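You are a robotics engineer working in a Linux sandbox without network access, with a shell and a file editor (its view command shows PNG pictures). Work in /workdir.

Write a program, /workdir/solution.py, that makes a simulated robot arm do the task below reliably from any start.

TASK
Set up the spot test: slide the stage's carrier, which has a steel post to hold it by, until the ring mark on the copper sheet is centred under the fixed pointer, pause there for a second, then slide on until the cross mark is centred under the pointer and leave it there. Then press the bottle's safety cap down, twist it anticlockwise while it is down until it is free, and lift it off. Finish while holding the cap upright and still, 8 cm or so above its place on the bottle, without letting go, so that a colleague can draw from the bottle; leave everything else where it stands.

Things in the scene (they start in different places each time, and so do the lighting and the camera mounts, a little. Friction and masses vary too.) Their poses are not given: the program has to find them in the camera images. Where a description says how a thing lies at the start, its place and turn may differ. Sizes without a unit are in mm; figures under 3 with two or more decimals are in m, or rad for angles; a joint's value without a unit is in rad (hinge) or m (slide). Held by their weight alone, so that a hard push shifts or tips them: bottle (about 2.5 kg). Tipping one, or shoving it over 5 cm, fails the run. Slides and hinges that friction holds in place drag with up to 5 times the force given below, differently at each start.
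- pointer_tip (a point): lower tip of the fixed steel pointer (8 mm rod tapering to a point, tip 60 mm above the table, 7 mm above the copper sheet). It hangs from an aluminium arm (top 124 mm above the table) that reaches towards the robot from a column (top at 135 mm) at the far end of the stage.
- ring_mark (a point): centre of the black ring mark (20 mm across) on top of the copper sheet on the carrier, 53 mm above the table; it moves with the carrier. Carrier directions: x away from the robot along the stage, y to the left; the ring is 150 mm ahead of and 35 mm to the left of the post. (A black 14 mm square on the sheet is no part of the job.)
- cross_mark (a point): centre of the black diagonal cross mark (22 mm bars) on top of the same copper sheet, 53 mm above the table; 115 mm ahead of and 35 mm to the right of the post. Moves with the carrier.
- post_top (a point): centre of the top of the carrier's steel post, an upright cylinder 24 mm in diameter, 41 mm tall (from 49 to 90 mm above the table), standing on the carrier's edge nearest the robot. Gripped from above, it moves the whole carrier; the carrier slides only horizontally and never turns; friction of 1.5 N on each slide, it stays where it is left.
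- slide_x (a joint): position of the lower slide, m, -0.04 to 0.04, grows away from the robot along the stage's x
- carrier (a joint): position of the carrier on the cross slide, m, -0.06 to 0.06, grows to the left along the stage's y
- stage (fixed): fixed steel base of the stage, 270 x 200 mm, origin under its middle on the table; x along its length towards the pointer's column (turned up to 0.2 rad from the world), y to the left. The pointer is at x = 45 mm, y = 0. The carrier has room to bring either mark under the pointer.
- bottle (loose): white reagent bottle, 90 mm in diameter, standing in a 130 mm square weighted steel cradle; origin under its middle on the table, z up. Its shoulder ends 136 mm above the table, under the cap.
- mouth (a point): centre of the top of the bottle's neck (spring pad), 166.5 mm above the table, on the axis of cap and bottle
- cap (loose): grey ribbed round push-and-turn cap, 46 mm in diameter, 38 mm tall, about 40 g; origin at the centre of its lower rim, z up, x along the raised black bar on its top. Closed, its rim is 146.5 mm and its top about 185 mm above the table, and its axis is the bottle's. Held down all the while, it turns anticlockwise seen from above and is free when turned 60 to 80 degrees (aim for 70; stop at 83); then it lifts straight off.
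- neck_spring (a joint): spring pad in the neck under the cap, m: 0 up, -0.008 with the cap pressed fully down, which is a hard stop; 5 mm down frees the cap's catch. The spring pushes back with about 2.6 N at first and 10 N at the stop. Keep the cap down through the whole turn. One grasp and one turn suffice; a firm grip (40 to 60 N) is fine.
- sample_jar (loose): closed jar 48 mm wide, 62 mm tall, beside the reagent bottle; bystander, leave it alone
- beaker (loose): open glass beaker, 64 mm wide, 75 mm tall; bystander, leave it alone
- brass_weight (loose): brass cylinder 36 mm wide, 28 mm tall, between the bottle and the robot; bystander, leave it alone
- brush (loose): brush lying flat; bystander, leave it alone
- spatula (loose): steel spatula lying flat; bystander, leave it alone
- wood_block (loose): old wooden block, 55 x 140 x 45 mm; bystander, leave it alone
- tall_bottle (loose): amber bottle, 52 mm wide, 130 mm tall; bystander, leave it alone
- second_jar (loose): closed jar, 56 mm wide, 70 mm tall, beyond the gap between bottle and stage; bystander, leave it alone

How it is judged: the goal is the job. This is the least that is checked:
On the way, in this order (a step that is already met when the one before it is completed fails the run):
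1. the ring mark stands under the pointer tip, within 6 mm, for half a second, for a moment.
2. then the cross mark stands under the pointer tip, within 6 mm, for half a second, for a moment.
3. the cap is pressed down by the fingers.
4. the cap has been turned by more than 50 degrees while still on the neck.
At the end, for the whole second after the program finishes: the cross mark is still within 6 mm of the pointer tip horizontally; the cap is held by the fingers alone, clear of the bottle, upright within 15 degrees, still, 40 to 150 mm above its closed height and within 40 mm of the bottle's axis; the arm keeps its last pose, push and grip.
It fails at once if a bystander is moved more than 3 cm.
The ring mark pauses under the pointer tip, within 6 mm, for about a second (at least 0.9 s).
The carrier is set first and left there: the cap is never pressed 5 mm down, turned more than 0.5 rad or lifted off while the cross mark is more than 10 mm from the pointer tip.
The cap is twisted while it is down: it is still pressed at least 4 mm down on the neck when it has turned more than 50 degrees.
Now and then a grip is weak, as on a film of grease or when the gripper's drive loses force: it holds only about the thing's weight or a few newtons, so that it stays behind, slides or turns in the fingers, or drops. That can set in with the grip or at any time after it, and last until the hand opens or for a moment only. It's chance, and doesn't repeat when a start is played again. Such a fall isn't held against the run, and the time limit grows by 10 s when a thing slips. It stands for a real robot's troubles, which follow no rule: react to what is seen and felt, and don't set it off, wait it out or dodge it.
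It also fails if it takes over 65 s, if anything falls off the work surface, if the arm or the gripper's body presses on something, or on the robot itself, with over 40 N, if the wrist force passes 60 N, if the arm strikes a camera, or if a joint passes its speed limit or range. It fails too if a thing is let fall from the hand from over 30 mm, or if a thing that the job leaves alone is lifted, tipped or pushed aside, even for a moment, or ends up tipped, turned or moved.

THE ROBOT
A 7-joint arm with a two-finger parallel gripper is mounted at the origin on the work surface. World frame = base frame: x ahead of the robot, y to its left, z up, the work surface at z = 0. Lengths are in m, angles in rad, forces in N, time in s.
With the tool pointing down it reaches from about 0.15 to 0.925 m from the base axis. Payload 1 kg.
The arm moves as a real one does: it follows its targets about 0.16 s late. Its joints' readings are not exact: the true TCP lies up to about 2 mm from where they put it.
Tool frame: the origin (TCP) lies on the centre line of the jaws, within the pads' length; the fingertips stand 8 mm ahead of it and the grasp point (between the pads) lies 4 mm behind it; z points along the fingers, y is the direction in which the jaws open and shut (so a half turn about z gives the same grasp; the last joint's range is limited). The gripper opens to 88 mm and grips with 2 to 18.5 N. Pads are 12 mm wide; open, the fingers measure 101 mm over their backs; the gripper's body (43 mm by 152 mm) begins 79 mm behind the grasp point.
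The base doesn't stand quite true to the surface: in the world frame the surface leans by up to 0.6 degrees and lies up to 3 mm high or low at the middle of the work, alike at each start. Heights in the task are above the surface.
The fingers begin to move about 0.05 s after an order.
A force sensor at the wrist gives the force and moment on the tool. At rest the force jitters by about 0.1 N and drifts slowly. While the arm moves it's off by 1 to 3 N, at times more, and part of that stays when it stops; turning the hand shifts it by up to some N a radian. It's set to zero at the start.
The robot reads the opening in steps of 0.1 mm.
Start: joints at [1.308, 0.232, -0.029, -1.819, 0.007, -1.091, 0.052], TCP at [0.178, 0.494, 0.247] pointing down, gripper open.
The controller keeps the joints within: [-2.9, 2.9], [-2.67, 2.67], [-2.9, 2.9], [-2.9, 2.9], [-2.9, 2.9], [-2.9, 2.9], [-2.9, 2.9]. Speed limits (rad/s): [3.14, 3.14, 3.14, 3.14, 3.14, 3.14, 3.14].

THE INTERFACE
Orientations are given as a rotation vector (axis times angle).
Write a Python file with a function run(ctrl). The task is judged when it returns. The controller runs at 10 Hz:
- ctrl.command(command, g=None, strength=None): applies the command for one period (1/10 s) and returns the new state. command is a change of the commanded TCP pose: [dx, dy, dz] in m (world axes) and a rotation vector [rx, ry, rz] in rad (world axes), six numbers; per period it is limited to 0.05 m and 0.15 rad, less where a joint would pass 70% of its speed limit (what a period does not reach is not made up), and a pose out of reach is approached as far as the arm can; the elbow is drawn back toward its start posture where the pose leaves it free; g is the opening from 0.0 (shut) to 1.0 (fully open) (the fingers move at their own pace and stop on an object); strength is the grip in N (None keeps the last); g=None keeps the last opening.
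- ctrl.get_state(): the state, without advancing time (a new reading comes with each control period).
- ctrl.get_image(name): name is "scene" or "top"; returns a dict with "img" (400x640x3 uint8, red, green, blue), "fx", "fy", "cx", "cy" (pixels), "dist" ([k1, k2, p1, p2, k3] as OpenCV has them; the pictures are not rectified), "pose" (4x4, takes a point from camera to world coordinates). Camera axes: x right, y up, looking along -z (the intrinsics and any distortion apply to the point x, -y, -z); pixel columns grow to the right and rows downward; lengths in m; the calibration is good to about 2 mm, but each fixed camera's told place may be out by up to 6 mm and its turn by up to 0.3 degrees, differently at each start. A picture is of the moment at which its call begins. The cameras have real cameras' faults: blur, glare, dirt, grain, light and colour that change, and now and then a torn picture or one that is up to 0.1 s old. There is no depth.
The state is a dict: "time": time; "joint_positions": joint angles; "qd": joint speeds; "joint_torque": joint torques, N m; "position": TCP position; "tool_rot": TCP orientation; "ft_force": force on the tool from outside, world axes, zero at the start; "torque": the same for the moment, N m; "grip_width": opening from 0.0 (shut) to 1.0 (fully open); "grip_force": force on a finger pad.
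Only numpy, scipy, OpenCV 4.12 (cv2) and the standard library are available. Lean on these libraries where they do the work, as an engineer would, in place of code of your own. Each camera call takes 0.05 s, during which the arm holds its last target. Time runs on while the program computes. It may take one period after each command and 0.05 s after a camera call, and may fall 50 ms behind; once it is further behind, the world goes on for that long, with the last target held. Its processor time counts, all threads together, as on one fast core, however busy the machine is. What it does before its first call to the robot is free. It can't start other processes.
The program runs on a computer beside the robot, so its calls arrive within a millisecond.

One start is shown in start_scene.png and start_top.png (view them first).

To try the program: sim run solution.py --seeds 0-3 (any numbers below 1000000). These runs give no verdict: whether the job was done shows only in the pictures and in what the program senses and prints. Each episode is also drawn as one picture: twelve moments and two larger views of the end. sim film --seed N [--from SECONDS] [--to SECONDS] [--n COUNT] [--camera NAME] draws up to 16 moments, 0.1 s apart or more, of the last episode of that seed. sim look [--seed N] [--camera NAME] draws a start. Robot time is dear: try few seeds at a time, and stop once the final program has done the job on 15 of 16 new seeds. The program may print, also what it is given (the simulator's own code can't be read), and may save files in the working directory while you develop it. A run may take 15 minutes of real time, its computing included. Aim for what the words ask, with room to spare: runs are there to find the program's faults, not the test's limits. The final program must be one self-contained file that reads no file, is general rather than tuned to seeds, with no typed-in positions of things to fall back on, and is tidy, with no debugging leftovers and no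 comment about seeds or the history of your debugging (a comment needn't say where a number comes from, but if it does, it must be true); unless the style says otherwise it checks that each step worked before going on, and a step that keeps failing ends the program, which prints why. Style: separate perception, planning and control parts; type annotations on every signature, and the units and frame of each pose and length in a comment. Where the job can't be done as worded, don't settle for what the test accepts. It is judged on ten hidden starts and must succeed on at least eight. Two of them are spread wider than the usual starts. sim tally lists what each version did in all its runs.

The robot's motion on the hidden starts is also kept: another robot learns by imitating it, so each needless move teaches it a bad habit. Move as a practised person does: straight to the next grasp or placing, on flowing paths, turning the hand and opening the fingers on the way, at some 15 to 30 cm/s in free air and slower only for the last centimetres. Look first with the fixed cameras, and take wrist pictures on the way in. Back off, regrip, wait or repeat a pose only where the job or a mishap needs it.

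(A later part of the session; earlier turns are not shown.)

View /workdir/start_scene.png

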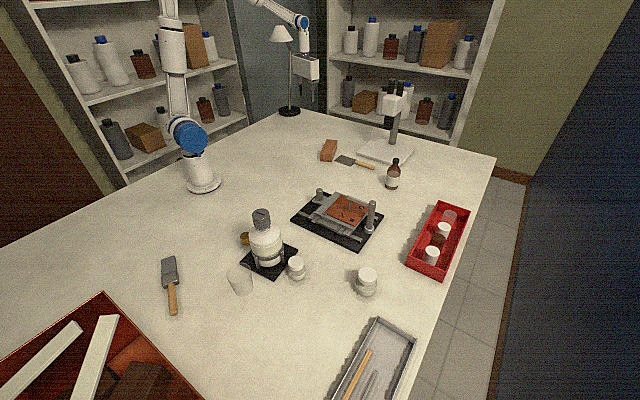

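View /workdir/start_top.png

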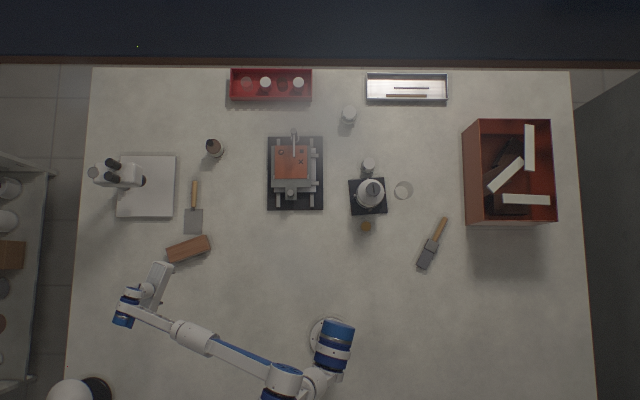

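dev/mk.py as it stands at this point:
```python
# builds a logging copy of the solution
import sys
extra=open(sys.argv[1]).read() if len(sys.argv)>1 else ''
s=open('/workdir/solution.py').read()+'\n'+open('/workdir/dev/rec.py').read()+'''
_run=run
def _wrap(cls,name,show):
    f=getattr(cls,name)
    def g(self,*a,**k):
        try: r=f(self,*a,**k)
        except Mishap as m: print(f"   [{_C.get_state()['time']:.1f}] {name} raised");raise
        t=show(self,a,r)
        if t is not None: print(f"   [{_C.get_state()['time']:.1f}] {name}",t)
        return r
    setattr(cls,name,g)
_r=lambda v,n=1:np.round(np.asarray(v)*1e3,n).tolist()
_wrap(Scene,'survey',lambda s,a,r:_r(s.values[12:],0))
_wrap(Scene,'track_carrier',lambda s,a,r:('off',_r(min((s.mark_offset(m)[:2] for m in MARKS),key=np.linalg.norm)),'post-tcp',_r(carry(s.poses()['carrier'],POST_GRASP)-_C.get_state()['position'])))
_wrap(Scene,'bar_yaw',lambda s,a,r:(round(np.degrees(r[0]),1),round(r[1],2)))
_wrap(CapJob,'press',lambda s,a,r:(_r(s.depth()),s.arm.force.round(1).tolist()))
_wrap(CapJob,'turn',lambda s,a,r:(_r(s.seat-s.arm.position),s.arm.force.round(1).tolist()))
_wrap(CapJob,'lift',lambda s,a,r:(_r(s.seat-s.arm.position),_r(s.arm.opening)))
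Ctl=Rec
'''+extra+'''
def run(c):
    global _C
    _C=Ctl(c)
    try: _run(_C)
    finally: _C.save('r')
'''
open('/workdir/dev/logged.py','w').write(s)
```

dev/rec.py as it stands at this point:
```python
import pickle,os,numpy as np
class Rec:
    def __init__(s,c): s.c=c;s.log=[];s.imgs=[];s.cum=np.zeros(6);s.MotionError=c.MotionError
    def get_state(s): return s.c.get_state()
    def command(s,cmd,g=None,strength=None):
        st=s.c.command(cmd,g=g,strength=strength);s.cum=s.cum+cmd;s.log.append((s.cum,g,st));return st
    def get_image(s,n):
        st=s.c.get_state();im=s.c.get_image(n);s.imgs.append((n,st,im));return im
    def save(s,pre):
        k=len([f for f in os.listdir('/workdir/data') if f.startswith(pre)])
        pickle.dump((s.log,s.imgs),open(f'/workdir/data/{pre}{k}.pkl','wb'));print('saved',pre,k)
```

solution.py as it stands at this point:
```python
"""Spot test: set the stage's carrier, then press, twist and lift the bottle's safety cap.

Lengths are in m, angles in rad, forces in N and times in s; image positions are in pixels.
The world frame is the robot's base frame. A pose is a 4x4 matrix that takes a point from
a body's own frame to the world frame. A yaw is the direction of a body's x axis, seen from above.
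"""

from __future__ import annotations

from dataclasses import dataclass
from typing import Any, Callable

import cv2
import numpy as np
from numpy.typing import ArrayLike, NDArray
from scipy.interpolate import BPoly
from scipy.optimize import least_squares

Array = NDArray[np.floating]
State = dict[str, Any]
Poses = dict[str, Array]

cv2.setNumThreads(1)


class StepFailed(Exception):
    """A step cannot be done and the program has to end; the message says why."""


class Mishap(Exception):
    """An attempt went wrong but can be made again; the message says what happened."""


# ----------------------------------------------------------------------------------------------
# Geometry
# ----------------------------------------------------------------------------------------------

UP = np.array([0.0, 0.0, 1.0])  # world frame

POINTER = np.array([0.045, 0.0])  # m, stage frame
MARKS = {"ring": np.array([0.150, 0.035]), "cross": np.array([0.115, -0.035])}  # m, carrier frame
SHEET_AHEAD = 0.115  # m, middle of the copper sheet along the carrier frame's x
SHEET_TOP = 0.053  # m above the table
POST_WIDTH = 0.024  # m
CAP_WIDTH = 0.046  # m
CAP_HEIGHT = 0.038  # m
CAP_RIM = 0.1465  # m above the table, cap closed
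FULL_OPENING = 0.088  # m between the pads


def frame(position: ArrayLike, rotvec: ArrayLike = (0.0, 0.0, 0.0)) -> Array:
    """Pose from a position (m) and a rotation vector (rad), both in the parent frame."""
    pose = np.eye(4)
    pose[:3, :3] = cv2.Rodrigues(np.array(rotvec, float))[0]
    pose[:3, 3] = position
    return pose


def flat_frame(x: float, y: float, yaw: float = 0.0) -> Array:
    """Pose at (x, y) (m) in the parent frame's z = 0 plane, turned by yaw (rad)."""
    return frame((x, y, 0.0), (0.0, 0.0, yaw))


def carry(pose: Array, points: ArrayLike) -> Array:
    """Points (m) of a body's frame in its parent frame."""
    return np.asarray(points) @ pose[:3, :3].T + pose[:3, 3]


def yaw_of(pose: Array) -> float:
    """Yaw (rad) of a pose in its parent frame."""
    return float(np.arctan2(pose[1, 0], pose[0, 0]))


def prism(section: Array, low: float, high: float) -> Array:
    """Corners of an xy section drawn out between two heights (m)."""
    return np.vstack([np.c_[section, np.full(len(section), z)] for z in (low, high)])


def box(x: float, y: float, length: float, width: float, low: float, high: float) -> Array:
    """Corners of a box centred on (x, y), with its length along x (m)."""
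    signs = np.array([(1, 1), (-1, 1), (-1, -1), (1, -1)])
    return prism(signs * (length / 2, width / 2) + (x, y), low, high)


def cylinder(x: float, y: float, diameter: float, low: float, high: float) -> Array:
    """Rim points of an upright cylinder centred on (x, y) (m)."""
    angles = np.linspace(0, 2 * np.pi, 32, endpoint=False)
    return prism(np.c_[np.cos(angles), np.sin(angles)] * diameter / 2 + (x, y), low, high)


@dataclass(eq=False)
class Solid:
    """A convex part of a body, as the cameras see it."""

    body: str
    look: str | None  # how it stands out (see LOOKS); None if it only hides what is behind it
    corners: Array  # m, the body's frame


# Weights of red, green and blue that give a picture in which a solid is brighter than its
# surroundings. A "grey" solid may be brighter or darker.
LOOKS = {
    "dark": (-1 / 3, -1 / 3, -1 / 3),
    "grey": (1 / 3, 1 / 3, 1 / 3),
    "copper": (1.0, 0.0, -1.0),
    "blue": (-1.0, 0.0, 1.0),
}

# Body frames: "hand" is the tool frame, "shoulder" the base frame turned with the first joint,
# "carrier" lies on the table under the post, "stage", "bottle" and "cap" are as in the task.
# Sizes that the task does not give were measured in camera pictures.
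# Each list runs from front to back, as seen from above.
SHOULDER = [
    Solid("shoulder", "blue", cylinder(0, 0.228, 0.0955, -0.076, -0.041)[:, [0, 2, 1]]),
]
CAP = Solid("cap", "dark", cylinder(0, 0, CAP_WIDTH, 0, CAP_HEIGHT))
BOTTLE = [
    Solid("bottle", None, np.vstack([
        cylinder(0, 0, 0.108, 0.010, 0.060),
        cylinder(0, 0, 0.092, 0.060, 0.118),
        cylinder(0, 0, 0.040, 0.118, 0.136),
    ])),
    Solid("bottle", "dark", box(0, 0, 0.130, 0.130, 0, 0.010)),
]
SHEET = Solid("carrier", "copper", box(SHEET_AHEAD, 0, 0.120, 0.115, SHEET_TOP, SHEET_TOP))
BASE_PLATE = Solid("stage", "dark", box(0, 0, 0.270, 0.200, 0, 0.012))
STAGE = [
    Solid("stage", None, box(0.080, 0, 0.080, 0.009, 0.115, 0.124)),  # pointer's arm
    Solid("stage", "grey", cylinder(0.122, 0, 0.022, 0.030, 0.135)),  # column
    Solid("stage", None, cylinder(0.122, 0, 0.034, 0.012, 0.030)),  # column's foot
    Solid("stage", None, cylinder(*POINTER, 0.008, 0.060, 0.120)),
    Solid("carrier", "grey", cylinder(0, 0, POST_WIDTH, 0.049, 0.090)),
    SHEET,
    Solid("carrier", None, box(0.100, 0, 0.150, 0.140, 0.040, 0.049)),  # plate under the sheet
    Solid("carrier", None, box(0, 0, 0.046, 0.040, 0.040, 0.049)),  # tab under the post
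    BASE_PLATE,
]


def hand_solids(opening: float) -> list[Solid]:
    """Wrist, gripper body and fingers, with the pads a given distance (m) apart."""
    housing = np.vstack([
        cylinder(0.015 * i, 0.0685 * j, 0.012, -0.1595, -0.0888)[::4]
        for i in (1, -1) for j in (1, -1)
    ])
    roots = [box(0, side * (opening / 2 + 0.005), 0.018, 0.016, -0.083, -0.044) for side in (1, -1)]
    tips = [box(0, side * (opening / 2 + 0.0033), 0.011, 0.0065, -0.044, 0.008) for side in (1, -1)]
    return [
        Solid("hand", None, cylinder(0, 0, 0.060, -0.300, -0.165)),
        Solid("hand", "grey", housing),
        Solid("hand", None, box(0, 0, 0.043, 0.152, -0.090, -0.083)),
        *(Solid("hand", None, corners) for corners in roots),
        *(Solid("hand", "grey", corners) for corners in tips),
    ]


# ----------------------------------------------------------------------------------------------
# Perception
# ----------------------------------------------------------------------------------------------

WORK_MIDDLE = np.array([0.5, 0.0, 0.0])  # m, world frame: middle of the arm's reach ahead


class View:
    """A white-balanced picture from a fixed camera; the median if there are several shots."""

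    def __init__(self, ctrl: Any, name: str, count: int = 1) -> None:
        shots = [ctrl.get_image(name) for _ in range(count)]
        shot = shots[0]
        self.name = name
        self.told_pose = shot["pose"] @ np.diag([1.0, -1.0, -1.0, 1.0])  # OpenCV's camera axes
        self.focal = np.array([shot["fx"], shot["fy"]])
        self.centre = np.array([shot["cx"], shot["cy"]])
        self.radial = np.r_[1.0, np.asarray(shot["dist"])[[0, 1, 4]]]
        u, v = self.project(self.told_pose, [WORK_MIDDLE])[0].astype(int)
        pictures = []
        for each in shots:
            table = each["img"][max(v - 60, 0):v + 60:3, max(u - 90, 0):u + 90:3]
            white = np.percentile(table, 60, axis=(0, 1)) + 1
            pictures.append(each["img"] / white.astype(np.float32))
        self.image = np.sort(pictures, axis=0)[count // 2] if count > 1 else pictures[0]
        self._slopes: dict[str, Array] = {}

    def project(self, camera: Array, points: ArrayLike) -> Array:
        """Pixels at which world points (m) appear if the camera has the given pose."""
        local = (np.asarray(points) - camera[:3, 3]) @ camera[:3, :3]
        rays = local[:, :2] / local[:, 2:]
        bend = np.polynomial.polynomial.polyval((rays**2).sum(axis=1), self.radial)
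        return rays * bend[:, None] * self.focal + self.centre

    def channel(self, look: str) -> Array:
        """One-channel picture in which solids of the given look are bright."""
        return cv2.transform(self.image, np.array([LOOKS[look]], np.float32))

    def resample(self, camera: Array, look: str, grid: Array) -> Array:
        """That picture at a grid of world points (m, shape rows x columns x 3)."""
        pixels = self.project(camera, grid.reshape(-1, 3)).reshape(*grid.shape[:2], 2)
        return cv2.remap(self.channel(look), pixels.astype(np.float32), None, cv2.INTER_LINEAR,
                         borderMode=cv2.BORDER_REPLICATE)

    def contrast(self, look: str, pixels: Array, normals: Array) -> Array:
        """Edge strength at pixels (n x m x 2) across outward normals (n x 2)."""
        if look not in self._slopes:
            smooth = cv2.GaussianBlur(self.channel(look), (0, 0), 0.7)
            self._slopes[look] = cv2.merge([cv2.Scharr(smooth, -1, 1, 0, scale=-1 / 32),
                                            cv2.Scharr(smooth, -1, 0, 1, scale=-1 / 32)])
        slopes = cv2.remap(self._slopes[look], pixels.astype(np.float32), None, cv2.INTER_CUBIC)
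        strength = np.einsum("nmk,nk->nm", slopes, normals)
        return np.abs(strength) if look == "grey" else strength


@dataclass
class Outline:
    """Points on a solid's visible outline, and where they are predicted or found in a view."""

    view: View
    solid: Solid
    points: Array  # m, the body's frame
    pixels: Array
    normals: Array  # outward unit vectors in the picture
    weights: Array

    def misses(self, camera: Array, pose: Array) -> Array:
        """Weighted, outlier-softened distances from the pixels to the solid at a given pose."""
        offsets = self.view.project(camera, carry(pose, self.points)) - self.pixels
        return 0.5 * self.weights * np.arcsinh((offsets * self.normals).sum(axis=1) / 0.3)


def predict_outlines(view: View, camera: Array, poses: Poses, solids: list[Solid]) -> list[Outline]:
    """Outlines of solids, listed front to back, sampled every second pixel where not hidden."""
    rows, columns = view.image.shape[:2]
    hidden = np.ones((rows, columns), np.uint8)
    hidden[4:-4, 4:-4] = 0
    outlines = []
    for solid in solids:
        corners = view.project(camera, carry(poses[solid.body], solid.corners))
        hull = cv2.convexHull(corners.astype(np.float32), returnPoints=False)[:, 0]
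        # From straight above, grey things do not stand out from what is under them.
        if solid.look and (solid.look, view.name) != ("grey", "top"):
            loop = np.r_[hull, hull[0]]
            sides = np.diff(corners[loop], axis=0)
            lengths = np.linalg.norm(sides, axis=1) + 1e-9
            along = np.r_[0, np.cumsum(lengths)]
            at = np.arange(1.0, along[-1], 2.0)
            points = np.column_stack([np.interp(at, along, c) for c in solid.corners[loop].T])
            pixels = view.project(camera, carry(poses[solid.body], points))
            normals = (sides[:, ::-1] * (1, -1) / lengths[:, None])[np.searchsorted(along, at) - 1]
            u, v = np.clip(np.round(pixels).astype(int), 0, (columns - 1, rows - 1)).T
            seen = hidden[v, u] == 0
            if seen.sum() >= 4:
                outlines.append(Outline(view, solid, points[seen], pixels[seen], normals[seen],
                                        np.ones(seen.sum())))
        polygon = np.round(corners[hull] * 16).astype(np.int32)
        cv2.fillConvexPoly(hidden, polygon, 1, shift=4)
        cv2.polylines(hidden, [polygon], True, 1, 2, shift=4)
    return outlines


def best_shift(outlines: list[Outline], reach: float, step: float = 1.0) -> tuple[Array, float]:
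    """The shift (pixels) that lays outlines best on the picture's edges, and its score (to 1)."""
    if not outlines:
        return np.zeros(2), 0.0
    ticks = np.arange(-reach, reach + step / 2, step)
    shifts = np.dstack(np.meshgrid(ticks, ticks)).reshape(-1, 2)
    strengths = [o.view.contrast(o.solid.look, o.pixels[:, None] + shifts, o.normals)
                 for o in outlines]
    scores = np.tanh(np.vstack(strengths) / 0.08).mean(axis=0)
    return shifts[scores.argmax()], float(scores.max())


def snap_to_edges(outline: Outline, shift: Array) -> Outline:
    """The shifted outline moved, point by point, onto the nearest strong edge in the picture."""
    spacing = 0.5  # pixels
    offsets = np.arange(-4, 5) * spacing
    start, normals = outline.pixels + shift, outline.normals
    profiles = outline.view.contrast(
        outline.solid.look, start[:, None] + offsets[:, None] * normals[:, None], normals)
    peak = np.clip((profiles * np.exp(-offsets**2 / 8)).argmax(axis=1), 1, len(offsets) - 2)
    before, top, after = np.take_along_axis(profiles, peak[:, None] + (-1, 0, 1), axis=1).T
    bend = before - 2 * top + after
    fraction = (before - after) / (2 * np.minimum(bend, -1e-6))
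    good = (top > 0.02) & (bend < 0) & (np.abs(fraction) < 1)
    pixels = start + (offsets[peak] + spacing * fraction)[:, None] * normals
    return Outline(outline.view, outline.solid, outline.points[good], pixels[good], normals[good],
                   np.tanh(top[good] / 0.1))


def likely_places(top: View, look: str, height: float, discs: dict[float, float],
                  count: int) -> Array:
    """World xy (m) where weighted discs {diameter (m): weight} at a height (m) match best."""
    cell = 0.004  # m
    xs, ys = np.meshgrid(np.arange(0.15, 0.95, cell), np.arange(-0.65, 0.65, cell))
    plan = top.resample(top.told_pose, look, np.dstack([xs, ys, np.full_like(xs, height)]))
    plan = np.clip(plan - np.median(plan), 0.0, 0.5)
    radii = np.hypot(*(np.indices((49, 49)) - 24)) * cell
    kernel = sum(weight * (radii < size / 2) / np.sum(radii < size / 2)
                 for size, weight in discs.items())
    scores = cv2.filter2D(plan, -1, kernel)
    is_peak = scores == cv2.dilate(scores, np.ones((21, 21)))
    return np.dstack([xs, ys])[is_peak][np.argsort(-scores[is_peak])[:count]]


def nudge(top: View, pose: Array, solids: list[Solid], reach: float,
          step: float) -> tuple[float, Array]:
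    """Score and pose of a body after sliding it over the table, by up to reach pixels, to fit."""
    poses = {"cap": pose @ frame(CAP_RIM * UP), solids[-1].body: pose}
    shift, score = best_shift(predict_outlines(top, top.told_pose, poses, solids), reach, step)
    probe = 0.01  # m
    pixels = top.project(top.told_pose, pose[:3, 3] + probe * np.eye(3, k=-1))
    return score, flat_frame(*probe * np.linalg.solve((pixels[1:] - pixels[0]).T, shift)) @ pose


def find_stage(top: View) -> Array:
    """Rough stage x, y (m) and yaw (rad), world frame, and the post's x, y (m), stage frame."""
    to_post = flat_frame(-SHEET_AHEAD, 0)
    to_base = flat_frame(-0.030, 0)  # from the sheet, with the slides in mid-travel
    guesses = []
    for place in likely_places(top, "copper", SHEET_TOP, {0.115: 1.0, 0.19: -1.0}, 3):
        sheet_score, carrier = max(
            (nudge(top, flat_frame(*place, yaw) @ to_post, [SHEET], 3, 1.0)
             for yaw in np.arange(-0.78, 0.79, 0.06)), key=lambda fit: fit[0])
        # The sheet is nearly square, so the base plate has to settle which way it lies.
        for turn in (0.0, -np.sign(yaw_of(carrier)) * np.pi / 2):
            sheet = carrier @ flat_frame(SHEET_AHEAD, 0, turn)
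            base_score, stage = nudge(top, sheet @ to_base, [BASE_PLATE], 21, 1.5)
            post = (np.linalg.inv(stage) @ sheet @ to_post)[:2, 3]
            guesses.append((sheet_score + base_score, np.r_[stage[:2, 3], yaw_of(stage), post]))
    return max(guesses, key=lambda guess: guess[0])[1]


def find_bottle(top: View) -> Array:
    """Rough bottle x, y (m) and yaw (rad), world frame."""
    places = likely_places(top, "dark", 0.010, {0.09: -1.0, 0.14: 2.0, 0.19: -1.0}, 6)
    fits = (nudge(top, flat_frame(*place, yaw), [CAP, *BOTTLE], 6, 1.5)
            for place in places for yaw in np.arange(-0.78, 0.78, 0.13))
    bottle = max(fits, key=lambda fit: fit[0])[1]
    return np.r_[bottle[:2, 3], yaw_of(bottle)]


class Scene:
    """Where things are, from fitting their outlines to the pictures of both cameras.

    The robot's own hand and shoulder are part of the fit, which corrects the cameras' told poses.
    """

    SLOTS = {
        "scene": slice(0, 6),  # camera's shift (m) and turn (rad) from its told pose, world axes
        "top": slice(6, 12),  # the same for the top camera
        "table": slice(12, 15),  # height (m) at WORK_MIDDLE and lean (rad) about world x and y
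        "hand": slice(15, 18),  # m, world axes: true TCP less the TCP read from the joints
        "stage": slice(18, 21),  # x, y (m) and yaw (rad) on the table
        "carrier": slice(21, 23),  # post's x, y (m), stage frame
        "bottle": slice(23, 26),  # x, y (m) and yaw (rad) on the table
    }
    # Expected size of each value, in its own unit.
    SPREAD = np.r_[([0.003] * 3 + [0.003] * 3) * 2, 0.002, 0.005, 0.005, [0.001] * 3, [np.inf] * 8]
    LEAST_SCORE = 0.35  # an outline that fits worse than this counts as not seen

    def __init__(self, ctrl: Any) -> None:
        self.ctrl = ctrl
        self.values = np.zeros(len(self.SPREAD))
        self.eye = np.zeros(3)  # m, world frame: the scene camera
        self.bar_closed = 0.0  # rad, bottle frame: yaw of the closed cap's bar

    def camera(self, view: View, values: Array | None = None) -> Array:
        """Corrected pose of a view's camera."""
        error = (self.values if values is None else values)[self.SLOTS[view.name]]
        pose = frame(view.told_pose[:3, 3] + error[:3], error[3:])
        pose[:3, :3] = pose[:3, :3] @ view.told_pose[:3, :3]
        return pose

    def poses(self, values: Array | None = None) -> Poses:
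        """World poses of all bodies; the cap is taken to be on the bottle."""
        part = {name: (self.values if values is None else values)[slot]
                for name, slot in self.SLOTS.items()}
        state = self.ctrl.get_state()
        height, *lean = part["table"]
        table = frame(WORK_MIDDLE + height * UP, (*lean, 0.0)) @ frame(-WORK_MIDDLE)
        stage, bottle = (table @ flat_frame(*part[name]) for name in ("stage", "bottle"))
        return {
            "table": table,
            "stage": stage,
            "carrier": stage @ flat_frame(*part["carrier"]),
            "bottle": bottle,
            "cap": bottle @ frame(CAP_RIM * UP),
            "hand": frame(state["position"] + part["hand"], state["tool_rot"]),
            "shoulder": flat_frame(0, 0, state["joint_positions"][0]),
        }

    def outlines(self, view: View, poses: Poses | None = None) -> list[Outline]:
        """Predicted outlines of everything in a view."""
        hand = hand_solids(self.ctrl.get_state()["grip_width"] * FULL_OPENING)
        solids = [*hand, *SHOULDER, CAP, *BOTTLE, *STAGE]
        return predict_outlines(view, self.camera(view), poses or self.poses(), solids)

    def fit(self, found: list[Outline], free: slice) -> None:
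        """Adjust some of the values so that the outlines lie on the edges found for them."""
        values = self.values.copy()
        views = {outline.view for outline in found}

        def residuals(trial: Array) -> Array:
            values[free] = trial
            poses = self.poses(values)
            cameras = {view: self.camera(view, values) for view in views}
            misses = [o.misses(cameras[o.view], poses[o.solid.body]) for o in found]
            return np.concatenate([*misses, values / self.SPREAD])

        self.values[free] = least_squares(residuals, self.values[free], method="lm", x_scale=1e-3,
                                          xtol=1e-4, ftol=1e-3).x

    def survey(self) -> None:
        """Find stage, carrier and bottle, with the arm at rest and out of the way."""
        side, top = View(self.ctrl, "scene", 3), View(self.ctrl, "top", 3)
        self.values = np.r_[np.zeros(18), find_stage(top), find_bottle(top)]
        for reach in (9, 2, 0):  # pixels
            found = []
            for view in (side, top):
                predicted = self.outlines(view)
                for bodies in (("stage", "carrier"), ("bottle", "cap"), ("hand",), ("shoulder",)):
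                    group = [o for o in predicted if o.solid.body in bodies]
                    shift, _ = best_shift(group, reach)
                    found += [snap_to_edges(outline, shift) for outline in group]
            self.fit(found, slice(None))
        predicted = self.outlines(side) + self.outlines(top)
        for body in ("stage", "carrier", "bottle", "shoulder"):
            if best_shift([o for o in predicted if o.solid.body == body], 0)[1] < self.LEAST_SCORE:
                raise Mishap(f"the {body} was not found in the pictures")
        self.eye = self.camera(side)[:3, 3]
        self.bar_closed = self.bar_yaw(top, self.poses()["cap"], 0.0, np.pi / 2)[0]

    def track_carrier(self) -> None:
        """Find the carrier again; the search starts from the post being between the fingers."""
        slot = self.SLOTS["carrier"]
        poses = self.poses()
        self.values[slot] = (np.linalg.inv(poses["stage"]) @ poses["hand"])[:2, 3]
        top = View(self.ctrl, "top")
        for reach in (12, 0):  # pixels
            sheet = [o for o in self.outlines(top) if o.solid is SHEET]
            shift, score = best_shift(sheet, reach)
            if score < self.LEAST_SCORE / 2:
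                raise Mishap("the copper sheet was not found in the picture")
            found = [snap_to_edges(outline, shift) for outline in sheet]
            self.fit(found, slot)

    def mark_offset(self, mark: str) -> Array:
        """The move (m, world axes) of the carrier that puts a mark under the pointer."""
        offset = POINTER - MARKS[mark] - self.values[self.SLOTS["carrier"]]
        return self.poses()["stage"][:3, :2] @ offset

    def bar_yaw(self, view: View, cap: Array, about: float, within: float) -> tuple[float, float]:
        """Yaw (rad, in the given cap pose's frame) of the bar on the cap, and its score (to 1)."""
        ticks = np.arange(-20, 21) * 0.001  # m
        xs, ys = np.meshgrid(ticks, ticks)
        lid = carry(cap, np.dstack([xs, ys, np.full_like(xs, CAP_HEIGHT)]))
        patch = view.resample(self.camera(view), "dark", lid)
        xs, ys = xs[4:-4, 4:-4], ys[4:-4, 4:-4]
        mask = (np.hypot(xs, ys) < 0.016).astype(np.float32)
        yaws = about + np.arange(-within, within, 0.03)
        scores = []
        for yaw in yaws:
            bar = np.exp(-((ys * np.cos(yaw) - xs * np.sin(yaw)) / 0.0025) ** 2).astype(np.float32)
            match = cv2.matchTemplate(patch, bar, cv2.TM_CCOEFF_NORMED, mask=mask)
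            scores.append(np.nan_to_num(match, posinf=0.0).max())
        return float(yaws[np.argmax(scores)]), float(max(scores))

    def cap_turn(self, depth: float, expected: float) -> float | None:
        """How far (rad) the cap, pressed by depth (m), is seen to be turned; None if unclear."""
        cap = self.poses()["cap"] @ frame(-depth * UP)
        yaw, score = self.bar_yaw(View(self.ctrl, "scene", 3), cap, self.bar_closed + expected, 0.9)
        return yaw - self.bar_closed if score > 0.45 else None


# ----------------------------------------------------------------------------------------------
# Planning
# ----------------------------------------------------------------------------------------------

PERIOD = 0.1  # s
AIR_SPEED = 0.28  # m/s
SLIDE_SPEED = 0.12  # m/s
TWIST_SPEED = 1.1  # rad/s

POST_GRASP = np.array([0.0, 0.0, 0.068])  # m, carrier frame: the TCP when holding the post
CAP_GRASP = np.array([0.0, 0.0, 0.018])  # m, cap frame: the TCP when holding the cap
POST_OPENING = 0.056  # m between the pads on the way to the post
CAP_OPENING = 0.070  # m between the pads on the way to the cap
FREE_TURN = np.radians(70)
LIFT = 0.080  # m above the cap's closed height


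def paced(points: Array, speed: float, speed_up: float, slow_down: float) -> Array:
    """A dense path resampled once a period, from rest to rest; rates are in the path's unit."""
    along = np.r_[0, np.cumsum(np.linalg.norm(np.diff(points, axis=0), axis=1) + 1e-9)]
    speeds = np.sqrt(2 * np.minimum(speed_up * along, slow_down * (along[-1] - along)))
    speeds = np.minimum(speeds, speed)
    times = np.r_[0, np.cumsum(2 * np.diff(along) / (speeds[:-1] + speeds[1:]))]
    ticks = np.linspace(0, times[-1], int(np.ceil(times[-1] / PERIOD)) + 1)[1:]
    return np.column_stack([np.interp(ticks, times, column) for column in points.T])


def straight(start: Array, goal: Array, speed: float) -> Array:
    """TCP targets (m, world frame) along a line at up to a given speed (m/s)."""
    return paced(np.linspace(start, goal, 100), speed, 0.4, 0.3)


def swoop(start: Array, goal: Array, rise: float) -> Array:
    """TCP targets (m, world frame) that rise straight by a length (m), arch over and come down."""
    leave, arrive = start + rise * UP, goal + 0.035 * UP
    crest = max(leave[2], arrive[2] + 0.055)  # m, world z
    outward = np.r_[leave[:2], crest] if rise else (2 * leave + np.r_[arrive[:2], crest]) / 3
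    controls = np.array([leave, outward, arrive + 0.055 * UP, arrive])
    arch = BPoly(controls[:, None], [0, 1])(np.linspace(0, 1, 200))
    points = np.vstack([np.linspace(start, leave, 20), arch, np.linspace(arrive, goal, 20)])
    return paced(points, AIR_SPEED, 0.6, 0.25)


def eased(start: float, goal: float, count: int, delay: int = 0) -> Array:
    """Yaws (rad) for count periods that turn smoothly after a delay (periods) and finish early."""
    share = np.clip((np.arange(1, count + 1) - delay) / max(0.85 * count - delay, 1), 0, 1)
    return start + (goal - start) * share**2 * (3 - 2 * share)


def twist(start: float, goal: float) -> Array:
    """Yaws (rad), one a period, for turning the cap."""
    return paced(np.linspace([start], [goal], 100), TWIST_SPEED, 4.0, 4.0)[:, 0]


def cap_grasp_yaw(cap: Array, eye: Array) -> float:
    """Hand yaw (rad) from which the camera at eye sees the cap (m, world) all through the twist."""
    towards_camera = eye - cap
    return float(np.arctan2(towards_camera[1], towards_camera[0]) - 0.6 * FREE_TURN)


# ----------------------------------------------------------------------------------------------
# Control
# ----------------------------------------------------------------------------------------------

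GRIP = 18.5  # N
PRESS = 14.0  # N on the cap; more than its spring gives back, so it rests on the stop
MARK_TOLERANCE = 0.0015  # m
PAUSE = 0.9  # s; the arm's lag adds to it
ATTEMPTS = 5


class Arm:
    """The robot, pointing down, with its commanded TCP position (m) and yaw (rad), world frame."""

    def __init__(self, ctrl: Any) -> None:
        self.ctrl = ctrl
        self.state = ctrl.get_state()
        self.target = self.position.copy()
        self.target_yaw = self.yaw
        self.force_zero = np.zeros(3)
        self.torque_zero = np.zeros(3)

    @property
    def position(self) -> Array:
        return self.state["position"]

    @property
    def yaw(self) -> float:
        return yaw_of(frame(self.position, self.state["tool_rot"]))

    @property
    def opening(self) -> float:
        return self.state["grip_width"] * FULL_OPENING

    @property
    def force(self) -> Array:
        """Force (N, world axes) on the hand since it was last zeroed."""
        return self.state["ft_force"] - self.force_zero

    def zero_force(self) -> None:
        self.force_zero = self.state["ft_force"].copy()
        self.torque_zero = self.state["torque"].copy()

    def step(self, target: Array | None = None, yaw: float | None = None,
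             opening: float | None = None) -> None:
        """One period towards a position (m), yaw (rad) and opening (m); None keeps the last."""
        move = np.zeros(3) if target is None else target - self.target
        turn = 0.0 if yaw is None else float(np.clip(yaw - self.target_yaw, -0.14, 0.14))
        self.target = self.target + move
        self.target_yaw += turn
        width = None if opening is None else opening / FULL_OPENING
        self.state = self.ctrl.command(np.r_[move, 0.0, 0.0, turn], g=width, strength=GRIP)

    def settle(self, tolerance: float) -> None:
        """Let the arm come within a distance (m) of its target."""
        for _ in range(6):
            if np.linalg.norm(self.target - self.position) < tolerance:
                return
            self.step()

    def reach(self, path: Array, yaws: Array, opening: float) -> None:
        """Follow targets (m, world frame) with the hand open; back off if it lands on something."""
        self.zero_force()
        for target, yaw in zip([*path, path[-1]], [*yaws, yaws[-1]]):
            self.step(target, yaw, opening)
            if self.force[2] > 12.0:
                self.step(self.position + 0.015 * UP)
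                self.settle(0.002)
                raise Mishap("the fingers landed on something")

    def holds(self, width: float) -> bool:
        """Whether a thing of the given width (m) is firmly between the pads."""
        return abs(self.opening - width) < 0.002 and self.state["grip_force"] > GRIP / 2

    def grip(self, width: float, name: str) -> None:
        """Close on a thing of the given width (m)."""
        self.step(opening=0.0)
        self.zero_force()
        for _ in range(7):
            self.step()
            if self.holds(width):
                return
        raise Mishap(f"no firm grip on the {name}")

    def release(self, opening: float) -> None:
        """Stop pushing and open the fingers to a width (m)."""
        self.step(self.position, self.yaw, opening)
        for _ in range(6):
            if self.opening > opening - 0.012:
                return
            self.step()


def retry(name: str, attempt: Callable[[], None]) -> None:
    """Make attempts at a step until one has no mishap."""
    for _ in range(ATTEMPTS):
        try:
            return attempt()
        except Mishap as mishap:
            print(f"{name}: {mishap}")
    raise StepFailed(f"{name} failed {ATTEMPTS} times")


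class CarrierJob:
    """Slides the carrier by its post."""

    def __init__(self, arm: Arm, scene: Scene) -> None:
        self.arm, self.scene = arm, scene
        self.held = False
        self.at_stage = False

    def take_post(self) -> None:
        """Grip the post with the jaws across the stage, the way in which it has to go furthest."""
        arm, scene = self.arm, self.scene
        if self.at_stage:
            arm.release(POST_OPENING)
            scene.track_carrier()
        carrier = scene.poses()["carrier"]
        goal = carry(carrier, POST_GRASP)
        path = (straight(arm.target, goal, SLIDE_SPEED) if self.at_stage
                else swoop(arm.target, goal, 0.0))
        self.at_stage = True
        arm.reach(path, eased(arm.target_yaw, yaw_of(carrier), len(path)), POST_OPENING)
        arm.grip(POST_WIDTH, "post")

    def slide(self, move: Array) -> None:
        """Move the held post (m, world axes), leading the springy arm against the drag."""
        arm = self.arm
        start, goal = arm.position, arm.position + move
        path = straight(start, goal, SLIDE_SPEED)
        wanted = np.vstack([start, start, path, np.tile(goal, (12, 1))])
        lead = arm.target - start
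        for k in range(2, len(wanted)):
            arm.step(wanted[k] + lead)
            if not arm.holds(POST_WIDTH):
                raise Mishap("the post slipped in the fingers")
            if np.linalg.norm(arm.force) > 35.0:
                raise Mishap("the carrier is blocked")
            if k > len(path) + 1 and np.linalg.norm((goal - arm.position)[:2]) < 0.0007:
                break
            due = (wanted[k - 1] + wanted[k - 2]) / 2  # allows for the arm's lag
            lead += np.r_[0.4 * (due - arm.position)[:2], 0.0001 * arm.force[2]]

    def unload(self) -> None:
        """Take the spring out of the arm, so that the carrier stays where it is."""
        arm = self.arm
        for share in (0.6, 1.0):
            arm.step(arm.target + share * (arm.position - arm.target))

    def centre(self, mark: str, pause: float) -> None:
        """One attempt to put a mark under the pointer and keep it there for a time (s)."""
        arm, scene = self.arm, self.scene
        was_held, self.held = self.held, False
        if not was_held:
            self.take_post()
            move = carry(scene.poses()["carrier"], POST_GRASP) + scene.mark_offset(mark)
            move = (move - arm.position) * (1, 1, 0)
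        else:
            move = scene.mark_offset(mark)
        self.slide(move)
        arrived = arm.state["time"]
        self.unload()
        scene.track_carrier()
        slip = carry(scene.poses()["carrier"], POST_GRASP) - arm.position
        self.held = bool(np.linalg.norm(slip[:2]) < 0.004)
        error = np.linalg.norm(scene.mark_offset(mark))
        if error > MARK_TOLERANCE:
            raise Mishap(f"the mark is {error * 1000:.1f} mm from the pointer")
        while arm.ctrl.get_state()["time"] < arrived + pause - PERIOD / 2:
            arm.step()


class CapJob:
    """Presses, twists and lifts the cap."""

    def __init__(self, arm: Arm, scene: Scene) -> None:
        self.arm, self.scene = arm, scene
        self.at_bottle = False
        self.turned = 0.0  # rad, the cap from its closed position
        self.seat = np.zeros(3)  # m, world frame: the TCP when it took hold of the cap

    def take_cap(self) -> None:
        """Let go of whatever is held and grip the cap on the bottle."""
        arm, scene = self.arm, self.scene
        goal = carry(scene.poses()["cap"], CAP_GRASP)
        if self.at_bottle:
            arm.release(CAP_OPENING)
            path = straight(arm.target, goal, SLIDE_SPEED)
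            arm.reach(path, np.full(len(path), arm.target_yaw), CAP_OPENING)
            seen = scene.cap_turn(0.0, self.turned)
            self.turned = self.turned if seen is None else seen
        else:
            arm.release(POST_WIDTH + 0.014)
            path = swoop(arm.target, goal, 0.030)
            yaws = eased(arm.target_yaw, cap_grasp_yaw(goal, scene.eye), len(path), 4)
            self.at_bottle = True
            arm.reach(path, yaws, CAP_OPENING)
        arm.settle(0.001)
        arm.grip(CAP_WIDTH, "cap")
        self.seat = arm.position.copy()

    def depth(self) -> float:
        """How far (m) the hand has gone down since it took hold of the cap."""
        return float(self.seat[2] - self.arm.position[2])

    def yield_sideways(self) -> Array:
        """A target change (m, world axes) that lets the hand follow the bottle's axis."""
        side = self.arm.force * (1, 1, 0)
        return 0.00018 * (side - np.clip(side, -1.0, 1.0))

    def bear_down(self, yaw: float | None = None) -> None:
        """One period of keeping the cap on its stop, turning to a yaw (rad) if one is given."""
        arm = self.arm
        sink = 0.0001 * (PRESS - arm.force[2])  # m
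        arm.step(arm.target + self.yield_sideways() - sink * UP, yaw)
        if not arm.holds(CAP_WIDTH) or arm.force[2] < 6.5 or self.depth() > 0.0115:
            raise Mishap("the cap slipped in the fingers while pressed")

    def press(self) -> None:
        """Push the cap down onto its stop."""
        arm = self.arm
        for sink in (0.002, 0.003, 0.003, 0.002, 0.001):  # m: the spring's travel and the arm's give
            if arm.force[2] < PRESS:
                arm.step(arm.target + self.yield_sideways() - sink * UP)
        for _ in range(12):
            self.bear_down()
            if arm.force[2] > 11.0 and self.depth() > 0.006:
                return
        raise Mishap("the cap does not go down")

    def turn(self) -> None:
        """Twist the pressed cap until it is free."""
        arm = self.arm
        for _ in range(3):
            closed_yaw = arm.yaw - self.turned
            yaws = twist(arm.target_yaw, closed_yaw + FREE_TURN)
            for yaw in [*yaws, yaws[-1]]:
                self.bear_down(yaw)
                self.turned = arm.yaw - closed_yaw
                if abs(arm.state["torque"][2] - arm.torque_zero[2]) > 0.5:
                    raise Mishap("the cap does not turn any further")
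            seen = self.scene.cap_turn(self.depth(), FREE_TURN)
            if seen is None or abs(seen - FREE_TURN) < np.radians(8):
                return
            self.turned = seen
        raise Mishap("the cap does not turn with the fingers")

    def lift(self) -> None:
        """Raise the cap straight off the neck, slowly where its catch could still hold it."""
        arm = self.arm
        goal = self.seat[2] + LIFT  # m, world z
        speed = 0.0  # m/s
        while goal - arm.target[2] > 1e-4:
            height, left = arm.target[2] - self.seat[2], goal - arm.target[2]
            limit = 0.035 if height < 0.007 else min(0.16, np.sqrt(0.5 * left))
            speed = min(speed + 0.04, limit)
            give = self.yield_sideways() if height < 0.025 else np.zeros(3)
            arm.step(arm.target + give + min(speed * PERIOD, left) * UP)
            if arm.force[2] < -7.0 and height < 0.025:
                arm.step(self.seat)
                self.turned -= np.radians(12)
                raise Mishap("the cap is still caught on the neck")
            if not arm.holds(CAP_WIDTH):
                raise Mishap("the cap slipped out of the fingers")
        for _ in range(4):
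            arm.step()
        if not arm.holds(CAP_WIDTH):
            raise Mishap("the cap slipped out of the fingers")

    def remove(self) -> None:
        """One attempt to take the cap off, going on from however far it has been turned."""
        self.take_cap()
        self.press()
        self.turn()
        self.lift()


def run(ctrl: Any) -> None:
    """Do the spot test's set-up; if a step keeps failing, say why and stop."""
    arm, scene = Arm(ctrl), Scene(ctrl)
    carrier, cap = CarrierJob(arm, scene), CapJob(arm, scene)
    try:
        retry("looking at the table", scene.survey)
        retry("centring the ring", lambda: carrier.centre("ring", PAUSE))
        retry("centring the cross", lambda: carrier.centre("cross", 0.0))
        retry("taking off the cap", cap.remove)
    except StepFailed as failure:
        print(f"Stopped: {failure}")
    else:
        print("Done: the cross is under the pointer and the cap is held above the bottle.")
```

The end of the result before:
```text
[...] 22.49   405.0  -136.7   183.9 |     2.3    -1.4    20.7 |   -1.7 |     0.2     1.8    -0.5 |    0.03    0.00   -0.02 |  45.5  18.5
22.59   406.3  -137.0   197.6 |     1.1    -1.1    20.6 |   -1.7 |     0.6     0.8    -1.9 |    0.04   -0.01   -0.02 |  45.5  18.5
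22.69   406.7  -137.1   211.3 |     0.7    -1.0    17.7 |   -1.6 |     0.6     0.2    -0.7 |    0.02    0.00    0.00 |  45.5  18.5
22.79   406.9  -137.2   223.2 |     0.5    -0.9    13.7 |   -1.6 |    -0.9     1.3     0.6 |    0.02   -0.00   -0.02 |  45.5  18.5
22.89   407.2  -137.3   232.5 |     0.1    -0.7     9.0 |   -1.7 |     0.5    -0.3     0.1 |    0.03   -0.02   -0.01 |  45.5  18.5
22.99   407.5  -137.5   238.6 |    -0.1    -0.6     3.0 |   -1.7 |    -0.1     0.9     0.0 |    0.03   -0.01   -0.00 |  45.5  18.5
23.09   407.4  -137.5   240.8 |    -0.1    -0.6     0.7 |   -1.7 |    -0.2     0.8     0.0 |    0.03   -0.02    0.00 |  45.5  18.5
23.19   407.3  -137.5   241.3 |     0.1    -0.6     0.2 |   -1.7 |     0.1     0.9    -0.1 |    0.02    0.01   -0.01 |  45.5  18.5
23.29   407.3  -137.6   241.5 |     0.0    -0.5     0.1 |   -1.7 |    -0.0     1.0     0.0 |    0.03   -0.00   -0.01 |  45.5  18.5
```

```bash
cd /workdir; python3 - <<'E'
s=open('solution.py').read()
a=s.index("        start, goal = arm.position, arm.position + move");b=s.index("    def unload")
s=s[:a]+'''        goal = arm.position + move
        path = straight(arm.position, goal, SLIDE_SPEED)
        unloaded = arm.target.copy()  # m, world frame: where the arm would be without the drag
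        lead = arm.target - arm.position
        for k in range(len(path) + 10):
            unloaded += FOLLOWING * (arm.target - unloaded)
            arm.step(path[min(k, len(path) - 1)] + lead)
            if not arm.holds(POST_WIDTH):
                raise Mishap("the post slipped in the fingers")
            if np.linalg.norm(arm.force) > 35.0:
                raise Mishap("the carrier is blocked")
            left = np.linalg.norm((goal - arm.position)[:2])
            if k >= len(path) and left < 0.0006 + 0.00012 * (k - len(path)):
                return
            lead[:2] += 0.7 * (unloaded - arm.position - lead)[:2]
            lead[2] += 0.00005 * arm.force[2]

'''+s[b:]
s=s.replace('''        if not was_held:
            self.take_post()
            move = carry(scene.poses()["carrier"], POST_GRASP) + scene.mark_offset(mark)
            move = (move - arm.position) * (1, 1, 0)
        else:
            move = scene.mark_offset(mark)
        self.slide(move)
''','''        if not was_held:
            self.take_post()
        self.slide(scene.mark_offset(mark))
''')
s=s.replace('''        arm.grip(POST_WIDTH, "post")
''','''        arm.grip(POST_WIDTH, "post")
        scene.track_carrier()
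''')
s=s.replace("MARK_TOLERANCE = 0.0015  # m","FOLLOWING = 0.55  # share of the way to its last target that the arm covers in a period\nMARK_TOLERANCE = 0.0025  # m")
s=s.replace('''        for sink in (0.002, 0.003, 0.003, 0.002, 0.001):  # m: the spring's travel and the arm's give
            if arm.force[2] < PRESS:
                arm.step(arm.target + self.yield_sideways() - sink * UP)
''','''        outward = self.seat * (1, 1, 0) / np.linalg.norm(self.seat[:2])
        push = -UP - 0.25 * outward  # the arm bends outward as it bears down
        for stroke in (0.002, 0.003, 0.003, 0.002, 0.001):  # m: spring's travel and arm's give
            if arm.force[2] < PRESS:
                arm.step(arm.target + self.yield_sideways() + stroke * push)
''')
s=s.replace('''            give = self.yield_sideways() if height < 0.025 else np.zeros(3)
            arm.step(arm.target + give + min(speed * PERIOD, left) * UP)
''','''            rise = min(speed * PERIOD, left)
            if height < 0.0:
                side = (self.seat - arm.target) * (1, 1, 0) * min(rise / -height, 1.0)
            else:
                side = self.yield_sideways() if height < 0.025 else np.zeros(3)
            arm.step(arm.target + side + rise * UP)
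''')
s=s.replace('''        yaw, score = self.bar_yaw(View(self.ctrl, "scene", 3), cap, self.bar_closed + expected, 0.9)
        return yaw - self.bar_closed if score > 0.45 else None
''','''        for shots in (1, 3):  # a surprise is looked at again, more carefully
            side = View(self.ctrl, "scene", shots)
            yaw, score = self.bar_yaw(side, cap, self.bar_closed + expected, 1.3)
            if score > 0.45 and abs(yaw - self.bar_closed - expected) < 0.1:
                break
        return yaw - self.bar_closed if score > 0.45 else None
''')
open('solution.py','w').write(s)
s=open('dev/rec.py').read()
s=s.replace("k=len([f for f in os.listdir('/workdir/data') if f.startswith(pre)])","k='%03d'%(int(s.imgs[0][2]['pose'][0,3]*1e8)%1000)")
open('dev/rec.py','w').write(s)
E
sed -i 's/round(np.degrees(r\[0\]),1)/round(float(np.degrees(r[0])),1)/' dev/mk.py
python3 dev/mk.py; sim run dev/logged.py --seeds 3-8 | grep -v drawn
```

```text
seed 3: ran (18.92 s, 0.57 s of it while the program computed)
  peaks (forces smoothed over 0.04 s; joint_speed as a share of its limit): {'wrist_N': 14.0, 'joint_speed': 0.3}
  printed:
       [0.9] bar_yaw (-0.6, 0.96)
       [0.9] survey [-3.0, -3.0, -3.0, -0.0, 0.0, 0.0, 496.0, 219.0, -3.0, -118.0, 12.0, 642.0, -280.0, -305.0]
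       [3.6] track_carrier ('off', [12.8, -48.0], 'post-tcp', [-0.2, 1.4, 0.2])
       [5.2] track_carrier ('off', [0.3, -0.7], 'post-tcp', [-0.1, 1.4, 0.3])
       [7.5] track_carrier ('off', [0.5, 0.1], 'post-tcp', [-0.2, 1.6, 0.1])
       [12.0] press raised
    taking off the cap: the cap slipped in the fingers while pressed
       [12.8] bar_yaw (-2.9, 0.94)
       [14.2] press (8.0, [-1.4, 0.1, 11.1])
       [15.8] bar_yaw (67.1, 0.55)
       [15.8] turn ([-0.9, -0.1, 8.1], [-0.5, 0.6, 13.8])
       [17.6] lift ([-0.1, -0.5, -80.3], 45.5)
    Done: the cross is under the pointer and the cap is held above the bottle.
    saved r 288
seed 4: ran (16.72 s, 0.52 s of it while the program computed)
  peaks (forces smoothed over 0.04 s; joint_speed as a share of its limit): {'wrist_N': 18.41, 'joint_speed': 0.33}
  printed:
       [0.8] bar_yaw (1.1, 0.95)
       [0.8] survey [-3.0, -3.0, -4.0, 0.0, 0.0, 0.0, 588.0, 193.0, 536.0, -98.0, 34.0, 413.0, -139.0, 253.0]
       [4.0] track_carrier ('off', [23.8, 14.5], 'post-tcp', [0.5, -0.5, 0.3])
       [5.7] track_carrier ('off', [-0.4, -0.8], 'post-tcp', [0.5, -0.6, 0.4])
       [8.2] track_carrier ('off', [-0.3, 0.3], 'post-tcp', [0.5, -0.5, 0.3])
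       [12.2] press (8.2, [-4.2, 1.1, 17.8])
       [13.7] bar_yaw (72.2, 0.78)
       [13.7] turn ([0.2, -0.7, 8.1], [-1.5, 0.7, 13.7])
       [15.4] lift ([-0.0, -0.5, -80.0], 45.5)
    Done: the cross is under the pointer and the cap is held above the bottle.
    saved r 572
seed 5: ran (18.38 s, 0.53 s of it while the program computed)
  peaks (forces smoothed over 0.04 s; joint_speed as a share of its limit): {'wrist_N': 15.79, 'joint_speed': 0.32}
  printed:
       [0.8] bar_yaw (2.8, 0.93)
       [0.8] survey [-4.0, 0.0, -1.0, 0.0, 0.0, 0.0, 568.0, 279.0, 173.0, -121.0, 9.0, 434.0, -163.0, 398.0]
       [3.7] track_carrier ('off', [23.9, -40.6], 'post-tcp', [-0.2, -0.2, 0.4])
       [5.0] track_carrier ('off', [-0.8, -0.9], 'post-tcp', [0.1, -0.2, 0.2])
       [7.9] track_carrier ('off', [0.5, 0.6], 'post-tcp', [0.3, -0.1, 0.3])
       [12.1] press raised
    taking off the cap: the cap slipped in the fingers while pressed
       [12.8] bar_yaw (5.7, 0.83)
       [13.8] press (7.2, [-2.1, 0.1, 11.3])
       [15.4] bar_yaw (68.8, 0.55)
       [15.4] turn ([-0.7, -1.7, 7.7], [-0.6, 1.6, 13.1])
       [17.1] lift ([-0.0, -0.7, -80.1], 45.5)
    Done: the cross is under the pointer and the cap is held above the bottle.
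    saved r 715
seed 6: ran (17.97 s, 0.68 s of it while the program computed)
  peaks (forces smoothed over 0.04 s; joint_speed as a share of its limit): {'wrist_N': 14.13, 'joint_speed': 0.31}
  printed:
       [1.0] bar_yaw (1.1, 0.94)
       [1.0] survey [-3.0, -3.0, -2.0, -0.0, 0.0, 0.0, 529.0, 122.0, 164.0, -56.0, 27.0, 650.0, -252.0, -295.0]
       [4.1] track_carrier ('off', [-14.8, 4.6], 'post-tcp', [-0.2, 1.5, 0.3])
       [5.9] track_carrier ('off', [-0.3, 0.6], 'post-tcp', [0.4, 1.4, 0.6])
       [8.3] track_carrier ('off', [0.1, -1.2], 'post-tcp', [-0.8, 1.1, 0.4])
       [13.3] press (7.7, [-1.4, -0.5, 11.1])
       [14.9] bar_yaw (70.5, 0.94)
       [14.9] turn ([1.5, -0.2, 7.9], [-1.3, 0.3, 13.5])
       [16.7] lift ([0.4, -0.5, -80.3], 45.5)
    Done: the cross is under the pointer and the cap is held above the bottle.
    saved r 147
seed 7: ran (16.87 s, 0.47 s of it while the program computed)
  peaks (forces smoothed over 0.04 s; joint_speed as a share of its limit): {'wrist_N': 18.28, 'joint_speed': 0.32}
  printed:
       [0.8] bar_yaw (-0.6, 0.94)
       [0.8] survey [-4.0, -1.0, -4.0, 0.0, 0.0, 0.0, 638.0, 125.0, -364.0, -104.0, 45.0, 502.0, -99.0, -24.0]
       [4.0] track_carrier ('off', [27.3, -22.9], 'post-tcp', [0.8, 1.9, 0.6])
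       [6.0] track_carrier ('off', [-1.2, -0.1], 'post-tcp', [1.2, 1.8, 0.6])
       [8.3] track_carrier ('off', [0.6, -0.4], 'post-tcp', [1.2, 1.9, 0.6])
       [12.3] press (8.2, [-4.3, 1.6, 16.8])
       [13.9] bar_yaw (68.8, 0.89)
       [13.9] turn ([0.4, 0.4, 8.2], [-1.2, -0.1, 14.5])
       [15.6] lift ([-0.0, -0.4, -80.1], 45.4)
    Done: the cross is under the pointer and the cap is held above the bottle.
    saved r 378
seed 8: ran (17.46 s, 0.56 s of it while the program computed)
  peaks (forces smoothed over 0.04 s; joint_speed as a share of its limit): {'wrist_N': 14.43, 'joint_speed': 0.32}
  printed:
       [0.9] bar_yaw (-2.3, 0.93)
       [0.9] survey [-3.0, -1.0, -3.0, 1.0, 0.0, 0.0, 630.0, 140.0, 44.0, -64.0, 8.0, 500.0, -246.0, -20.0]
       [4.2] track_carrier ('off', [-8.2, 25.9], 'post-tcp', [1.1, 0.3, 0.6])
       [6.0] track_carrier ('off', [-0.3, -0.8], 'post-tcp', [1.1, 0.7, 0.5])
       [8.4] track_carrier ('off', [0.9, 0.1], 'post-tcp', [0.7, 0.4, 0.6])
       [12.8] press (8.1, [-2.1, 0.2, 12.1])
       [14.4] bar_yaw (67.1, 0.94)
       [14.4] turn ([-1.2, -1.4, 8.1], [-0.9, 0.3, 13.7])
       [16.2] lift ([0.0, -0.5, -80.4], 45.5)
    Done: the cross is under the pointer and the cap is held above the bottle.
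    saved r 240
6 run
```

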